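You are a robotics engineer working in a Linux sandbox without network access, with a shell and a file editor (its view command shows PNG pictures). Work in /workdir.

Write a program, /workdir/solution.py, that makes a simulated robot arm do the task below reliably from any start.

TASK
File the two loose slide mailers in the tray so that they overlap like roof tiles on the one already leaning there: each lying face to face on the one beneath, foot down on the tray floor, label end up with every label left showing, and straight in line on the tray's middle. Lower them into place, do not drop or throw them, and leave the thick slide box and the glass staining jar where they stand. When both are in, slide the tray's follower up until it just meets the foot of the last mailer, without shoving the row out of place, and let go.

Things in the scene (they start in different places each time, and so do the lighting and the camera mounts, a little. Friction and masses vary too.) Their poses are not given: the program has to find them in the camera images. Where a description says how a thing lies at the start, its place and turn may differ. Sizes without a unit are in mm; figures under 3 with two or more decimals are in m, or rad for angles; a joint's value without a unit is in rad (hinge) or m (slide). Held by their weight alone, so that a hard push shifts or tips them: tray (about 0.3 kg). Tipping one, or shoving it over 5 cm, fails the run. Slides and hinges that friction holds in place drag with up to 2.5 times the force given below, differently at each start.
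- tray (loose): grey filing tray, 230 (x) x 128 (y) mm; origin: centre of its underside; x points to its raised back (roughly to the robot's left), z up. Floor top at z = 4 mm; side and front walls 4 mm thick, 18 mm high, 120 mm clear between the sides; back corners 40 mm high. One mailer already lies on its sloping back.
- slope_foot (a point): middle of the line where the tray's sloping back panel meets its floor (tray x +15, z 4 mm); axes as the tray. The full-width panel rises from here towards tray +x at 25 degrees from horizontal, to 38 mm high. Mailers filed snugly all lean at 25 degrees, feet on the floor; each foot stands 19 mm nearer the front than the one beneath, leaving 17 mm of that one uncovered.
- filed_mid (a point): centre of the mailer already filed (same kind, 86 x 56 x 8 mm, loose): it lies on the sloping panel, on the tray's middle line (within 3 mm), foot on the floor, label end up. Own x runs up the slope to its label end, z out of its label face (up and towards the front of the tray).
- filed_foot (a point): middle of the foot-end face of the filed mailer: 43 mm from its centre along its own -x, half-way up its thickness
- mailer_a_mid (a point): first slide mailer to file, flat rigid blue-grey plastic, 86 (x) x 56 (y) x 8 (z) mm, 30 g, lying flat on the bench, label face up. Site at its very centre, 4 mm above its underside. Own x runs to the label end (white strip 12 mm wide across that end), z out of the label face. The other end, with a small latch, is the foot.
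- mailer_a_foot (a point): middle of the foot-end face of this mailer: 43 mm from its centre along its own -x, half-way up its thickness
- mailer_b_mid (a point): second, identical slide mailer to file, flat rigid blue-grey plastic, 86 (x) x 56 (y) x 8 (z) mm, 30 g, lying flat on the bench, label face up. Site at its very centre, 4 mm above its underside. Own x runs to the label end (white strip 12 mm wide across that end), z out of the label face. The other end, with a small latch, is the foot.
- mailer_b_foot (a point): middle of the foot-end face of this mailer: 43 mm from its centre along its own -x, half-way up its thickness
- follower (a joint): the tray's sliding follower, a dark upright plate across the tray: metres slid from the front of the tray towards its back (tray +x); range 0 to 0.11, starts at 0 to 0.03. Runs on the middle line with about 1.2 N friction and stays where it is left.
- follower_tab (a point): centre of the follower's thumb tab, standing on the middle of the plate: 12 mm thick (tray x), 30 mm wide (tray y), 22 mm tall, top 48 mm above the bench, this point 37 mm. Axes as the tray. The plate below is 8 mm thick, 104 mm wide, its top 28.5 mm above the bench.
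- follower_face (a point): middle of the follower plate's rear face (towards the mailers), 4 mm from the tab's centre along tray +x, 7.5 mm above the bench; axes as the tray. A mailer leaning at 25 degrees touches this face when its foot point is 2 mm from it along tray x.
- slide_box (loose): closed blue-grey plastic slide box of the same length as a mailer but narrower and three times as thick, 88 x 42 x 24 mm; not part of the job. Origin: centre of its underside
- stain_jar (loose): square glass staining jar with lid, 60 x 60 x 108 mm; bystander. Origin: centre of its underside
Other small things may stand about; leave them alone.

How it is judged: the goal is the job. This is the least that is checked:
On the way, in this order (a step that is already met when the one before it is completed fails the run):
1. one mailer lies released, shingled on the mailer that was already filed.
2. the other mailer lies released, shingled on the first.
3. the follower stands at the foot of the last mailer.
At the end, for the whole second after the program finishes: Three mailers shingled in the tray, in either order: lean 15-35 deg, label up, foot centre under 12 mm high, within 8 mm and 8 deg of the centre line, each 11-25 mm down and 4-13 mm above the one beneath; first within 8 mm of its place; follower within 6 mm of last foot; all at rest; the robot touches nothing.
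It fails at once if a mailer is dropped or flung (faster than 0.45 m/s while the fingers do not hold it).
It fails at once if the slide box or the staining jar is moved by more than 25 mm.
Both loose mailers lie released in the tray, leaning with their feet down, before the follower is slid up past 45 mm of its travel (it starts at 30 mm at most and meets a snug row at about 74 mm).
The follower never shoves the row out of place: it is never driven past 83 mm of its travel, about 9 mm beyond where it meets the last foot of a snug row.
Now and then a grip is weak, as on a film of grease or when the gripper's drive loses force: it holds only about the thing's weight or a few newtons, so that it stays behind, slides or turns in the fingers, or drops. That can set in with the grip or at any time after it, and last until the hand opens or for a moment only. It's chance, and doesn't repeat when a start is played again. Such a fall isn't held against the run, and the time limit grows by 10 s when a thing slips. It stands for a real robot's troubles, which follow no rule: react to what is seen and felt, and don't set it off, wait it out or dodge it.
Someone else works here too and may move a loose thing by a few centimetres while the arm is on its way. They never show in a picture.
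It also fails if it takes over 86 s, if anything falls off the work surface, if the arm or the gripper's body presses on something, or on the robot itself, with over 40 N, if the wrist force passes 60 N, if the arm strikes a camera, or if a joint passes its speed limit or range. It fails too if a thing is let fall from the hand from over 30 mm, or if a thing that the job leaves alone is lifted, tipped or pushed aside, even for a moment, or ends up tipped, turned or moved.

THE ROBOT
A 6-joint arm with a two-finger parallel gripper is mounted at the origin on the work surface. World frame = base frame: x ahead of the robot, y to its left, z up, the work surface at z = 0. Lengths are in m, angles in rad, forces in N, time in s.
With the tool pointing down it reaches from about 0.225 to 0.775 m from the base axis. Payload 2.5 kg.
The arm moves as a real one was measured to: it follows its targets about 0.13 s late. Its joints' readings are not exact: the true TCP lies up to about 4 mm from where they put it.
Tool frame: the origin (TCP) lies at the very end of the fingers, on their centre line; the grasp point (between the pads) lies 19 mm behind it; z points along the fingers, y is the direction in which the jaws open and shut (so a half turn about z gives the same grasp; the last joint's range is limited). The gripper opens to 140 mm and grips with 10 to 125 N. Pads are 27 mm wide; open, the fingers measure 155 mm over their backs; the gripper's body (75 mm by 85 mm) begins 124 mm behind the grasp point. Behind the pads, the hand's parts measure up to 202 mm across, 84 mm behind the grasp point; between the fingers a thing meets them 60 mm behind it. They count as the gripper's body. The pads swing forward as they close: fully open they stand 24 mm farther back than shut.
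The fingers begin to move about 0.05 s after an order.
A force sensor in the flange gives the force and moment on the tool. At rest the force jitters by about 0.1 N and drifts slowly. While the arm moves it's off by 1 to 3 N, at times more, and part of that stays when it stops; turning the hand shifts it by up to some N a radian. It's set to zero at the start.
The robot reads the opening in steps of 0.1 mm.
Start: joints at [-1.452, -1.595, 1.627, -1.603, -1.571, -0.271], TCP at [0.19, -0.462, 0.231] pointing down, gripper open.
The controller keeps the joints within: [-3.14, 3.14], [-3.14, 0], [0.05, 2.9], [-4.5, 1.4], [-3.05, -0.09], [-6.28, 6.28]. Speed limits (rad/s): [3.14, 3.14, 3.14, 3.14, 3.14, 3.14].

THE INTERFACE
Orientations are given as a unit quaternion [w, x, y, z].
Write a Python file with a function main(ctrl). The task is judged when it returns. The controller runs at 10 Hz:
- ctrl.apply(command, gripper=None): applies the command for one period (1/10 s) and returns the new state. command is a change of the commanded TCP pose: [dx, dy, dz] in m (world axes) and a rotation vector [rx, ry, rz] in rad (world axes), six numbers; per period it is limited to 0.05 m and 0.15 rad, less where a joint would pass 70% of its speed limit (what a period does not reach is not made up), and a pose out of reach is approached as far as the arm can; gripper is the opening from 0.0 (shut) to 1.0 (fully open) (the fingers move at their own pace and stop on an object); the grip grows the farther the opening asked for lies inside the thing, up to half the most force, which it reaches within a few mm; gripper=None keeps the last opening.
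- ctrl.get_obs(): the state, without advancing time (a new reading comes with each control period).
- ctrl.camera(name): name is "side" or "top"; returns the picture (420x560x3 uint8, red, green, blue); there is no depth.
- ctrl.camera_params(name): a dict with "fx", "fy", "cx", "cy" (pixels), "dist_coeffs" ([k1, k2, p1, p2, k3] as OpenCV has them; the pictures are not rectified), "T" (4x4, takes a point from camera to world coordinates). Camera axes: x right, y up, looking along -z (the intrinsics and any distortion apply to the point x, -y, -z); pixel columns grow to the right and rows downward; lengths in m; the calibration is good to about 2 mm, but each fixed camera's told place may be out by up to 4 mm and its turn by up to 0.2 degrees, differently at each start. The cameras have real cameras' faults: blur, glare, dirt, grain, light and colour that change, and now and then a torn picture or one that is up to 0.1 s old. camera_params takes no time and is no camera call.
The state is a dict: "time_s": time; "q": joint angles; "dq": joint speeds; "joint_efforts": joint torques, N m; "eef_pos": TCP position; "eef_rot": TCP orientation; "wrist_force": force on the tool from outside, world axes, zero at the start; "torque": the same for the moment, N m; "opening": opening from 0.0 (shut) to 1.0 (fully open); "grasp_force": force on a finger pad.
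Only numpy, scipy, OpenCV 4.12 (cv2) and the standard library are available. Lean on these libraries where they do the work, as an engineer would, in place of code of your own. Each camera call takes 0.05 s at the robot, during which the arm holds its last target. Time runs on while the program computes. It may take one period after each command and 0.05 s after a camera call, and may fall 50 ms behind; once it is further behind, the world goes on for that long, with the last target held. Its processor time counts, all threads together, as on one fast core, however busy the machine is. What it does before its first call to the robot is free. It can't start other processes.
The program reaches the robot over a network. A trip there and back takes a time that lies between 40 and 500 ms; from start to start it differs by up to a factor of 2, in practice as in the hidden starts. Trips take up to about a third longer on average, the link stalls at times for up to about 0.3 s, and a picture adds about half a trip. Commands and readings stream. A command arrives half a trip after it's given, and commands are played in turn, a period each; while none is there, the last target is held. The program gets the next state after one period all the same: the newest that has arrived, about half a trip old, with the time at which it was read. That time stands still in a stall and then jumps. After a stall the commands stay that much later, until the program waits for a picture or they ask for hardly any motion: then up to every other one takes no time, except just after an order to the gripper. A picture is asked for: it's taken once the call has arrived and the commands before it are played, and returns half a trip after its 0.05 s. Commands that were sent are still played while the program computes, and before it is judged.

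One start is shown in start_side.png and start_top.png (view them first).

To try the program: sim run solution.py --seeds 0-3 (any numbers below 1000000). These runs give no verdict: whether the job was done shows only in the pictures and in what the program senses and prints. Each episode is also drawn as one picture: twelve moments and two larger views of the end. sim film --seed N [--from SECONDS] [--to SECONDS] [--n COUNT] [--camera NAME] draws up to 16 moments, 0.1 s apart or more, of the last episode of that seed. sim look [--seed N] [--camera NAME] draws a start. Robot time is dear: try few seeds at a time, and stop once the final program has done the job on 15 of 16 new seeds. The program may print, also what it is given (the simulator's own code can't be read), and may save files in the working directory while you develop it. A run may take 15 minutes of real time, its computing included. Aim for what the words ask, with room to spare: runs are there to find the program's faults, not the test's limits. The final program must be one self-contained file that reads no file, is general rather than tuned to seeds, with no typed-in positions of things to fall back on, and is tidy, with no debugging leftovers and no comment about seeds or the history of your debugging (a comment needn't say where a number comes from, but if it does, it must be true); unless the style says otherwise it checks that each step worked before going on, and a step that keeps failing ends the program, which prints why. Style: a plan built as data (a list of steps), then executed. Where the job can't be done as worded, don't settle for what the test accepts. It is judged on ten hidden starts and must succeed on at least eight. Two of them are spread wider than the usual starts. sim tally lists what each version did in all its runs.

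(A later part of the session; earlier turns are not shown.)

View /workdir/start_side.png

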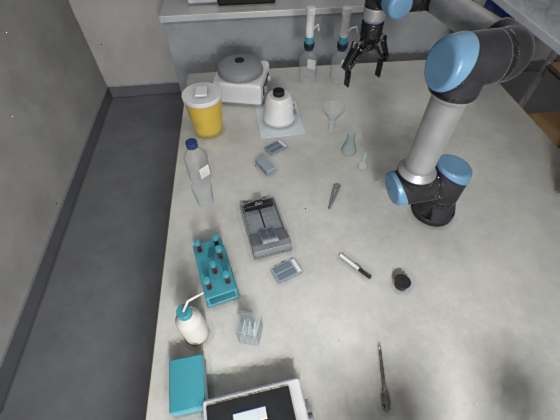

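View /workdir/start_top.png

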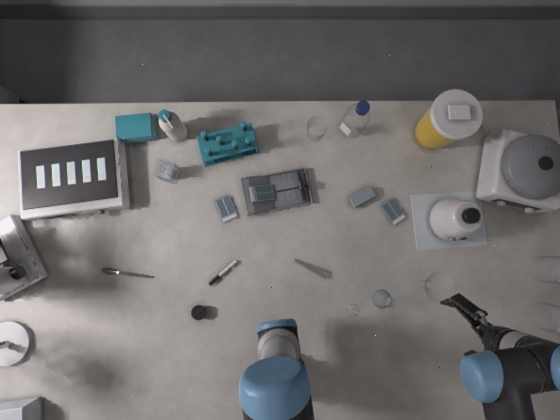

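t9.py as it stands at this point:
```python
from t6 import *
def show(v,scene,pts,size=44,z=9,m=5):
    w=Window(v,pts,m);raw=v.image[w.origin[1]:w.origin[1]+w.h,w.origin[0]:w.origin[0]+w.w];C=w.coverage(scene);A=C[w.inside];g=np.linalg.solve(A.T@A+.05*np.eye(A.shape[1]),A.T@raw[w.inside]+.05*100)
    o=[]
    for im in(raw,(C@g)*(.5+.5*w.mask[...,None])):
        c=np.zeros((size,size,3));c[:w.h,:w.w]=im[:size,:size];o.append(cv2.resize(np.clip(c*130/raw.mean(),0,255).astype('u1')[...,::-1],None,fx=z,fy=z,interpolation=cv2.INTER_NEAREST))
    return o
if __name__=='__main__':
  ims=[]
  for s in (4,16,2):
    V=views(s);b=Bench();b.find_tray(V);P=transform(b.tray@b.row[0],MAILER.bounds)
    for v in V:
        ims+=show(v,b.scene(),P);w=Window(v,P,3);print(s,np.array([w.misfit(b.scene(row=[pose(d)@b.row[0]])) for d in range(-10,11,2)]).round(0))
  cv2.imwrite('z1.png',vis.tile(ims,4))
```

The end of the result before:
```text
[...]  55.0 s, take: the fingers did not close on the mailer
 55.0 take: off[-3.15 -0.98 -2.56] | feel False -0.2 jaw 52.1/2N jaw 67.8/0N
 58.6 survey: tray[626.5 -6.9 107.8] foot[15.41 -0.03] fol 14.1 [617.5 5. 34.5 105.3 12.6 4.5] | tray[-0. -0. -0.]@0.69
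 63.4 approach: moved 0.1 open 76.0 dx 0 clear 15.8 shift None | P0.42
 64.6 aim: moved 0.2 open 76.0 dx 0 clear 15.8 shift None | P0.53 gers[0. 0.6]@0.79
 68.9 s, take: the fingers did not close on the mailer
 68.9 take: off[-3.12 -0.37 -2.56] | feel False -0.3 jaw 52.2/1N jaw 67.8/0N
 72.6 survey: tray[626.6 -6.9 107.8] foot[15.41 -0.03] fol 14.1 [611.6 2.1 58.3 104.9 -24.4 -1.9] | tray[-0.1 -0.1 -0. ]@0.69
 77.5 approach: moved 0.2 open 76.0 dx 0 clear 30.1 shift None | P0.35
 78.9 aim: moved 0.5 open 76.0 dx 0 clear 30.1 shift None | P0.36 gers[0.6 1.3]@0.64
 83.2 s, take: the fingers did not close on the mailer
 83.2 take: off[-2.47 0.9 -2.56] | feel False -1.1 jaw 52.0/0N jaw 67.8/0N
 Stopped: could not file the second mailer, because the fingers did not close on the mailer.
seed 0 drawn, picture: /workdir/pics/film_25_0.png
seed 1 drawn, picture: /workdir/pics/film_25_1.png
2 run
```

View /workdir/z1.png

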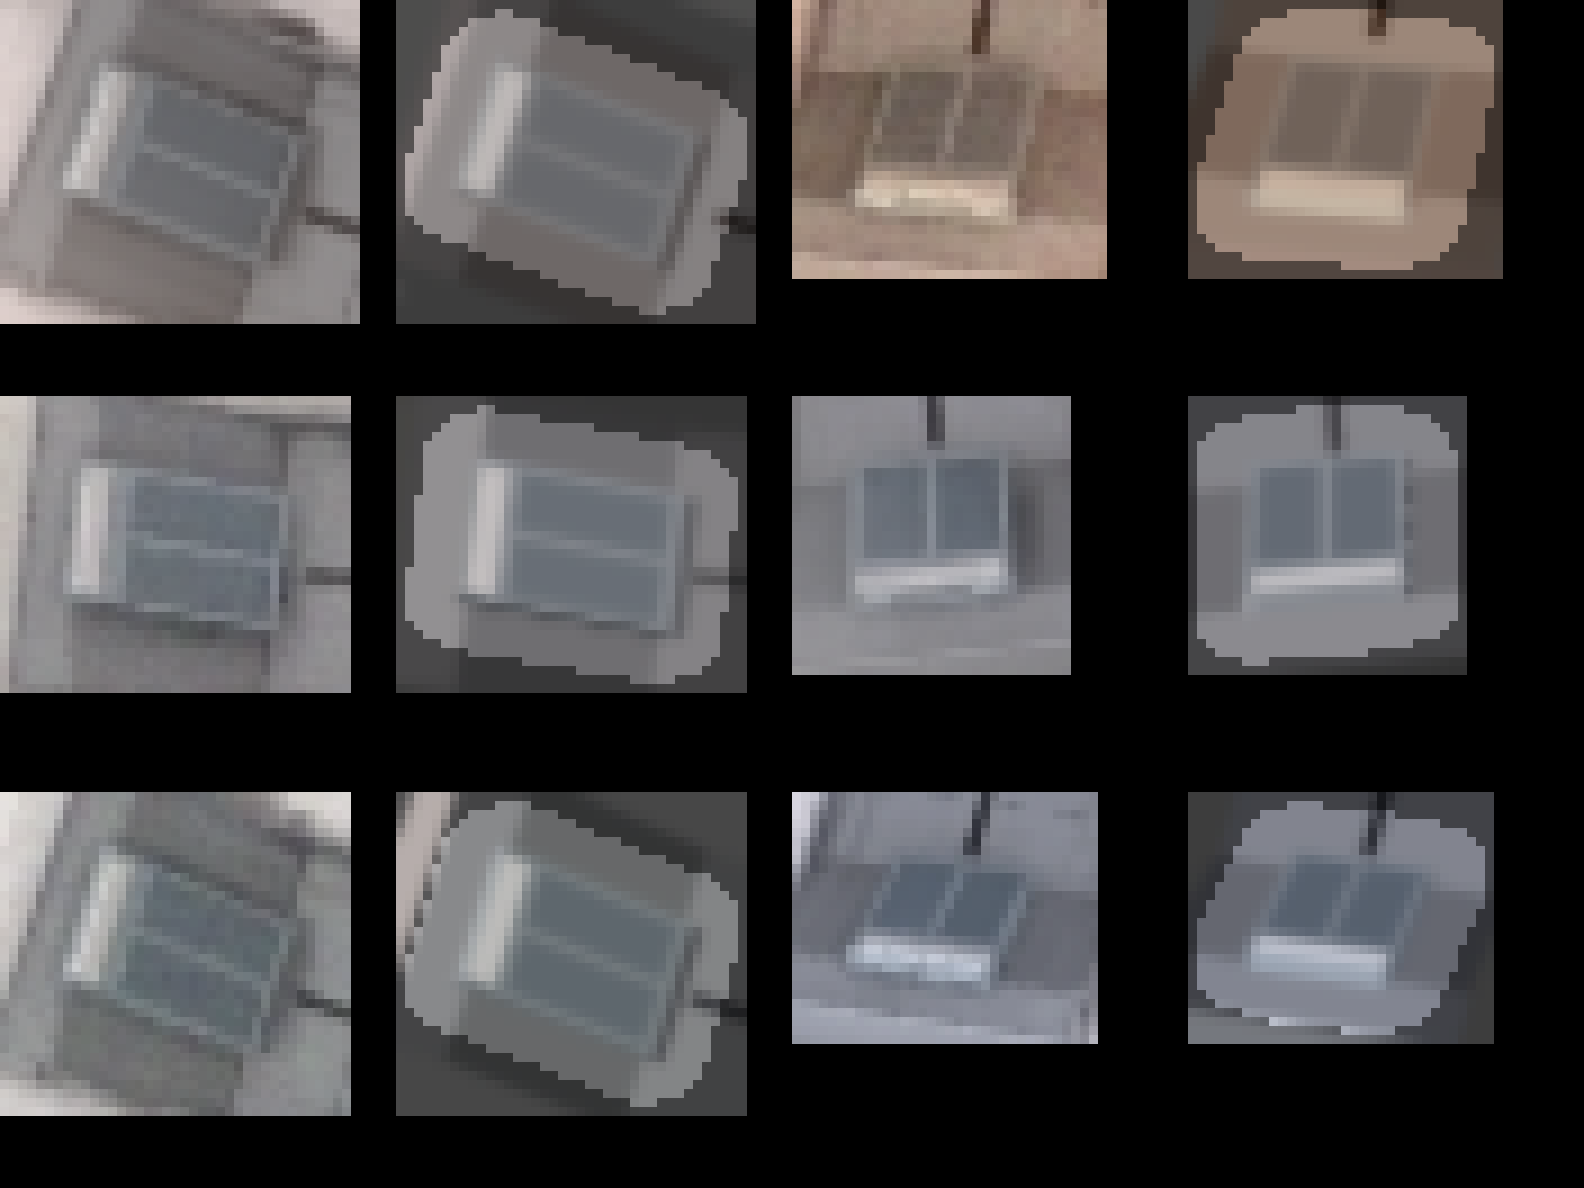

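```bash
cd /workdir; cat > rp.py <<'E'
from t9 import *
def run(s): return pickle.load(open(f'data/run{s}.pkl','rb'))
def restore(sh):
    st=sh['state'];hid=arm_parts(st['q'])+[transform(sh['hand'],p) for p in hand_parts(st['opening']*140)];V=[]
    for c,im in zip(sh['cams'],sh['im']):
        cam=Camera.__new__(Camera);cam.__dict__.update(c);V.append(View(cam,im,hid))
    b=Bench();b.__dict__.update(sh['bench']);return V,b
def crop(v,P,n=60,z=8):
    u=v.camera.project(np.array(P)).astype(int);return cv2.resize(cv2.getRectSubPix(np.uint8(v.image),(n,n),(u[0]+.5,u[1]+.5)),None,fx=z,fy=z,interpolation=cv2.INTER_CUBIC)[...,::-1]
E
python3 - <<'E'
from rp import *
ims=[]
for s in (0,1):
  for sh in run(s)['shots']:
    if sh['step']=='line_up':
        V,b=restore(sh);E=sh['hand']@np.linalg.inv(sh['grip'][0]);H=fit_free(V,E,b.scene()).x
        for v in V:
            ims+=show(v,b.scene()+[(MAILER,H)],transform(H,MAILER.bounds),50,9,9)
            f=fit([v],lambda x:b.scene()+[(MAILER,shifted(E,b.tray[:3,:2]@x))],[0,0],[1,1],transform(E,MAILER.bounds));print(s,v.camera.name,f.x,f.score)
cv2.imwrite('z1.png',vis.tile(ims,4))
T=run(0)['ticks'];last=None
for n,st,c in T:
    if n in('lay_down','slide_follower','take') and (st['time_s']<18 or 37<st['time_s']<45):print(n[:3],'%.1f z %.1f %.1f f'%(st['time_s'],c[2,3],st['eef_pos'][2]*1e3),st['wrist_force'].round(1),'%.1f %.0f'%(st['opening']*140,st['grasp_force']))
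E
```

View /workdir/z1.png

View /workdir/pics/film_25_0.png

```text
0 top [ 4.27 -0.29] 0.7512876108909652
0 side [ 3.43 -0.36] 0.9086788551555215
0 top [4.11 0.56] 0.7672229816930328
0 side [3.17 0.62] 0.8713267106603386
1 top [-0.54 -0.04] 0.8262519019734198
1 side [-0.47  0.43] 0.8202023677707442
1 top [ 8.31 -1.67] 0.7721976937760775
1 side [-0.27 -1.93] 0.7852621949410952
tak 5.6 z 46.5 46.6 f [ 1.6 -1.6  0.4] 76.0 0
tak 5.7 z 42.7 46.5 f [ 2.2 -2.   0.6] 76.0 0
tak 5.8 z 32.8 44.7 f [ 2.7 -1.6  0.9] 76.0 0
tak 5.9 z 20.9 38.6 f [ 2.9 -2.5  1.2] 76.0 0
tak 6.0 z 10.8 29.6 f [ 3.  -0.2  1.1] 76.0 0
tak 6.1 z 6.5 18.0 f [ 3.1 -0.6 -1.4] 76.0 0
tak 6.2 z 6.5 10.4 f [ 2.7 -2.3 -0.4] 76.0 0
tak 6.3 z 6.5 7.4 f [ 2.4 -1.5 -0.4] 76.0 0
tak 6.4 z 6.5 6.7 f [ 2.9 -1.2  0.1] 76.0 0
tak 6.5 z 6.5 6.6 f [ 2.8 -0.9  0.1] 76.0 0
tak 6.6 z 6.5 6.6 f [ 2.7 -0.8  0.1] 76.0 0
tak 6.7 z 5.6 6.6 f [ 2.8 -0.9  0.3] 76.0 0
tak 6.8 z 4.7 6.2 f [ 2.2 -1.1  0.1] 76.0 0
tak 6.9 z 3.8 5.3 f [ 2.3 -0.8  0.6] 76.0 0
tak 7.0 z 2.9 4.5 f [ 2.3 -0.9  0.2] 76.0 0
tak 7.1 z 2.0 3.6 f [ 1.8 -0.7  0.1] 76.0 0
tak 7.2 z 1.1 2.7 f [ 2.5 -0.6  0.4] 76.0 0
tak 7.3 z 0.2 1.8 f [ 2.5 -1.  -0.4] 76.0 0
tak 7.4 z -0.7 0.9 f [ 2.7 -1.3  0.3] 76.0 0
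tak 7.5 z -1.6 -0.1 f [ 3.  -1.3  0.1] 76.0 0
tak 7.6 z -1.6 -0.9 f [ 3.2 -0.9 -0.3] 76.0 0
tak 7.7 z -2.0 -1.4 f [ 3.5 -0.5 -0.2] 76.0 0
tak 7.8 z -2.4 -1.7 f [ 3.5 -0.4 -0.4] 76.0 0
tak 7.9 z -2.8 -2.1 f [ 3.6 -0.7  0.1] 76.0 0
tak 8.0 z -3.2 -2.5 f [ 3.1 -1.1 -0.1] 76.0 0
tak 8.1 z -3.6 -2.7 f [2.4 0.4 3.6] 76.0 2
tak 8.2 z -2.7 -2.8 f [0.6 1.8 7.6] 76.0 4
tak 8.3 z -0.5 -2.7 f [ 2.3 -0.3  1.4] 76.0 1
tak 8.4 z 1.7 -1.7 f [ 2.4 -1.3  0.2] 76.0 0
tak 8.5 z 1.7 0.2 f [ 2.9 -1.2 -0. ] 76.0 0
tak 8.6 z 1.7 1.4 f [ 2.7 -1.  -0.8] 76.0 0
tak 8.7 z 1.7 1.7 f [ 2.5 -1.3 -0.7] 75.1 0
tak 8.8 z 1.7 1.9 f [-0.6  2.1  4.1] 53.9 32
tak 8.9 z 1.7 2.1 f [ 2.3 -0.4  3.1] 53.5 41
tak 9.0 z 1.7 2.1 f [ 2.3 -0.4  3. ] 53.5 41
tak 9.1 z 1.7 2.1 f [ 2.2 -0.4  2.9] 53.5 41
lay 14.2 z 47.2 49.9 f [-5.4 -8.3 -2. ] 53.5 41
lay 14.3 z 42.3 48.6 f [-5.7 -8.3 -2.1] 53.5 41
lay 14.4 z 35.7 45.3 f [-5.5 -8.8 -1.5] 53.5 41
lay 14.5 z 28.5 39.8 f [-5.4 -8.4 -1.8] 53.5 41
lay 14.6 z 24.8 33.3 f [-5.6 -8.6 -2.3] 53.5 41
lay 14.7 z 24.8 27.9 f [-5.2 -7.6 -3.3] 53.5 41
lay 14.8 z 24.8 25.6 f [-5.5 -7.8 -2.3] 53.5 41
lay 14.9 z 24.8 24.9 f [-5.4 -8.5 -2.3] 53.5 41
lay 15.0 z 24.8 24.8 f [-5.4 -8.3 -2.3] 53.5 41
lay 15.1 z 24.8 24.8 f [-5.5 -8.3 -2.3] 53.5 41
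lay 15.2 z 23.9 24.8 f [-5.7 -8.3 -2. ] 53.5 41
lay 15.3 z 23.6 24.3 f [-5.3 -8.5 -2.2] 53.5 41
lay 15.4 z 23.3 23.9 f [-5.4 -8.8 -2.4] 53.5 41
lay 15.5 z 23.0 23.5 f [-5.9 -8.6 -2.1] 53.5 41
lay 15.6 z 22.7 23.3 f [-6.3 -8.6 -0.2] 53.5 41
lay 15.7 z 22.4 23.1 f [-6.1 -7.8  0.8] 53.5 41
lay 15.8 z 23.1 22.9 f [-8.1 -7.4  4.8] 53.5 41
lay 15.9 z 23.1 23.0 f [-5.3 -8.2 -1. ] 54.4 27
lay 16.0 z 23.1 23.1 f [-5.5 -7.6 -2.1] 67.9 0
lay 16.1 z 27.1 23.2 f [-5.2 -7.9 -2.5] 67.9 0
lay 16.2 z 35.5 25.1 f [-5.4 -7.8 -3.1] 67.9 0
lay 16.3 z 44.5 30.6 f [-5.  -8.1 -3.3] 67.9 0
lay 16.4 z 54.2 38.6 f [-5.9 -8.4 -3. ] 67.9 0
lay 16.5 z 66.6 47.7 f [-4.9 -6.9 -3. ] 67.9 0
lay 16.6 z 82.1 58.5 f [-5.9 -8.  -3.2] 67.9 0
lay 16.7 z 99.0 72.0 f [-5.9 -7.  -2.1] 67.9 0
lay 16.8 z 115.4 86.3 f [-6.2 -8.  -2.7] 67.9 0
lay 16.9 z 129.4 103.9 f [-4.6 -8.9 -1.7] 67.9 0
lay 17.0 z 139.1 119.2 f [-6.3 -8.3 -2. ] 67.9 0
lay 17.1 z 142.8 131.5 f [-4.8 -9.  -0.5] 67.9 0
lay 17.2 z 142.8 139.0 f [-6.  -8.4 -1.8] 67.9 0
lay 17.3 z 142.8 141.9 f [-5.1 -8.8 -2.6] 67.9 0
lay 17.4 z 142.8 142.6 f [-5.4 -8.7 -3. ] 67.9 0
sli 37.3 z 140.5 142.7 f [-6.3 -8.1 -2. ] 0.0 0
sli 37.4 z 134.4 141.5 f [-5.4 -8.3 -1.5] 0.0 0
sli 37.5 z 125.4 137.7 f [-5.4 -9.6 -2. ] 0.0 0
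sli 37.6 z 114.6 130.7 f [-6.  -8.8 -2.5] 0.0 0
sli 37.7 z 102.7 121.2 f [-4.8 -8.6 -0.8] 0.0 0
sli 37.8 z 90.9 110.2 f [-6.5 -7.6 -0.3] 0.0 0
sli 37.9 z 80.0 98.6 f [-6.9 -9.6  1.6] 0.0 0
sli 38.0 z 71.0 88.1 f [-5.4 -7.5 -0.7] 0.0 0
sli 38.1 z 65.0 77.3 f [-4.8 -9.1  1.3] 0.0 0
sli 38.2 z 62.7 69.5 f [-5.3 -8.7  1.1] 0.0 0
sli 38.3 z 62.7 65.0 f [-5.3 -7.8 -0.7] 0.0 0
sli 38.4 z 62.7 63.2 f [-5.9 -9.   0.7] 0.0 0
sli 38.5 z 62.7 62.9 f [-5.6 -8.7  0.3] 0.0 0
sli 38.9 z 59.2 62.7 f [-5.5 -8.5  0.4] 0.0 0
sli 39.0 z 55.7 61.1 f [-5.5 -8.6  0.3] 0.0 0
sli 39.1 z 55.7 58.1 f [-6.3 -7.7 -0.2] 0.0 0
sli 39.2 z 55.7 56.3 f [-6.7 -8.3 -0.4] 0.0 0
sli 39.3 z 55.7 55.8 f [-6.1 -8.7 -0.1] 0.0 0
sli 39.4 z 55.7 55.8 f [-6.  -8.7  0.2] 0.0 0
sli 39.5 z 55.7 55.7 f [-6.  -8.7  0.2] 0.0 0
sli 39.6 z 55.7 55.7 f [-5.8 -8.6  0.1] 0.0 0
sli 39.7 z 55.7 55.7 f [-5.9 -8.6  0.1] 0.0 0
sli 39.8 z 54.8 55.7 f [-5.9 -8.6  0.4] 0.0 0
sli 39.9 z 53.9 55.3 f [-5.8 -8.5  0.3] 0.0 0
sli 40.0 z 53.9 54.5 f [-5.8 -8.4 -0.6] 0.0 0
sli 40.1 z 53.5 54.1 f [-6.2 -8.7 -0.5] 0.0 0
sli 40.2 z 53.1 53.8 f [-6.1 -8.8 -0.3] 0.0 0
sli 40.3 z 52.7 53.4 f [-5.8 -8.8 -0.4] 0.0 0
sli 40.4 z 52.3 53.0 f [-6.1 -8.4  0.1] 0.0 0
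sli 40.5 z 51.9 52.6 f [-6.  -8.4  0.4] 0.0 0
sli 40.6 z 51.5 52.3 f [-5.6 -7.9  0.1] 0.0 0
sli 40.7 z 51.1 51.8 f [-6.  -8.2  0.6] 0.0 0
sli 40.8 z 50.7 51.4 f [-6.2 -7.9  0. ] 0.0 0
sli 40.9 z 50.3 51.0 f [-6.8 -8.1  0.4] 0.0 0
sli 41.0 z 49.9 50.6 f [-6.3 -8.4  0.6] 0.0 0
sli 41.1 z 49.5 50.3 f [-6.9 -7.8  3.4] 0.0 1
sli 41.2 z 50.3 50.2 f [-8.3 -6.7  8.3] -0.0 4
sli 41.3 z 49.9 50.3 f [-6.6 -7.9  2.9] -0.0 1
sli 41.4 z 49.9 50.2 f [-6.6 -7.5  4.2] -0.0 2
sli 41.5 z 49.9 50.2 f [-7.3 -7.1  5.3] -0.0 3
sli 41.6 z 49.9 50.2 f [-7.4 -7.1  5.5] -0.0 3
sli 41.7 z 49.9 50.2 f [-7.7 -7.3  5.4] -0.0 3
sli 41.8 z 49.8 50.2 f [-8.  -8.4  5.3] -0.0 3
sli 41.9 z 49.8 50.2 f [ -8.2 -11.1   5.2] -0.0 2
sli 42.0 z 49.8 50.2 f [ -8.8 -10.8   4.6] -0.0 3
sli 42.1 z 49.7 50.2 f [ -8.7 -11.5   5.4] -0.0 3
sli 42.2 z 49.7 50.2 f [ -8.3 -11.    5.9] -0.0 3
sli 42.3 z 49.7 50.2 f [ -9.2 -12.3   6.6] -0.0 3
sli 42.4 z 49.7 50.2 f [ -9.2 -11.1   6.2] -0.0 3
sli 42.5 z 49.6 50.2 f [ -9.5 -11.7   6.9] -0.0 3
sli 42.6 z 49.6 50.2 f [ -9.1 -11.4   7. ] -0.0 4
sli 42.7 z 49.6 50.1 f [ -8.9 -11.2   7.3] -0.0 4
sli 42.8 z 49.6 50.2 f [ -8.4 -10.4   7.6] -0.0 4
sli 42.9 z 49.6 50.1 f [ -9.3 -11.5   6.9] -0.0 4
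sli 43.0 z 49.6 50.2 f [ -9.1 -11.    7.5] -0.0 4
sli 43.1 z 49.6 50.2 f [ -9.1 -10.7   7.7] -0.0 4
sli 43.2 z 49.5 50.2 f [ -9.3 -11.    8.4] -0.0 4
sli 43.3 z 49.5 50.1 f [ -8.7 -10.7   8.1] -0.0 4
sli 43.4 z 49.5 50.1 f [ -9.4 -10.8   7.7] -0.0 4
sli 43.5 z 49.5 50.2 f [ -9.5 -10.8   8.1] -0.0 4
sli 43.6 z 49.5 50.2 f [ -9.7 -10.8   8.1] -0.0 4
sli 43.7 z 49.5 50.1 f [ -9.7 -10.8   8.3] -0.0 4
sli 43.8 z 49.5 50.1 f [ -9.6 -10.8   8.4] -0.0 4
sli 43.9 z 53.4 50.2 f [ -8.9 -11.2   6.1] -0.0 3
sli 44.0 z 60.6 51.2 f [-6.4 -9.7 -0.5] -0.0 0
sli 44.1 z 64.5 56.3 f [-5.3 -8.5 -0.9] -0.0 0
sli 44.2 z 64.5 61.4 f [-5.3 -8.8  0.1] -0.0 0
sli 44.3 z 64.5 63.9 f [-6.6 -8.5 -0.8] -0.0 0
sli 44.4 z 64.5 64.4 f [-6.6 -8.5 -0.9] -0.0 0
```

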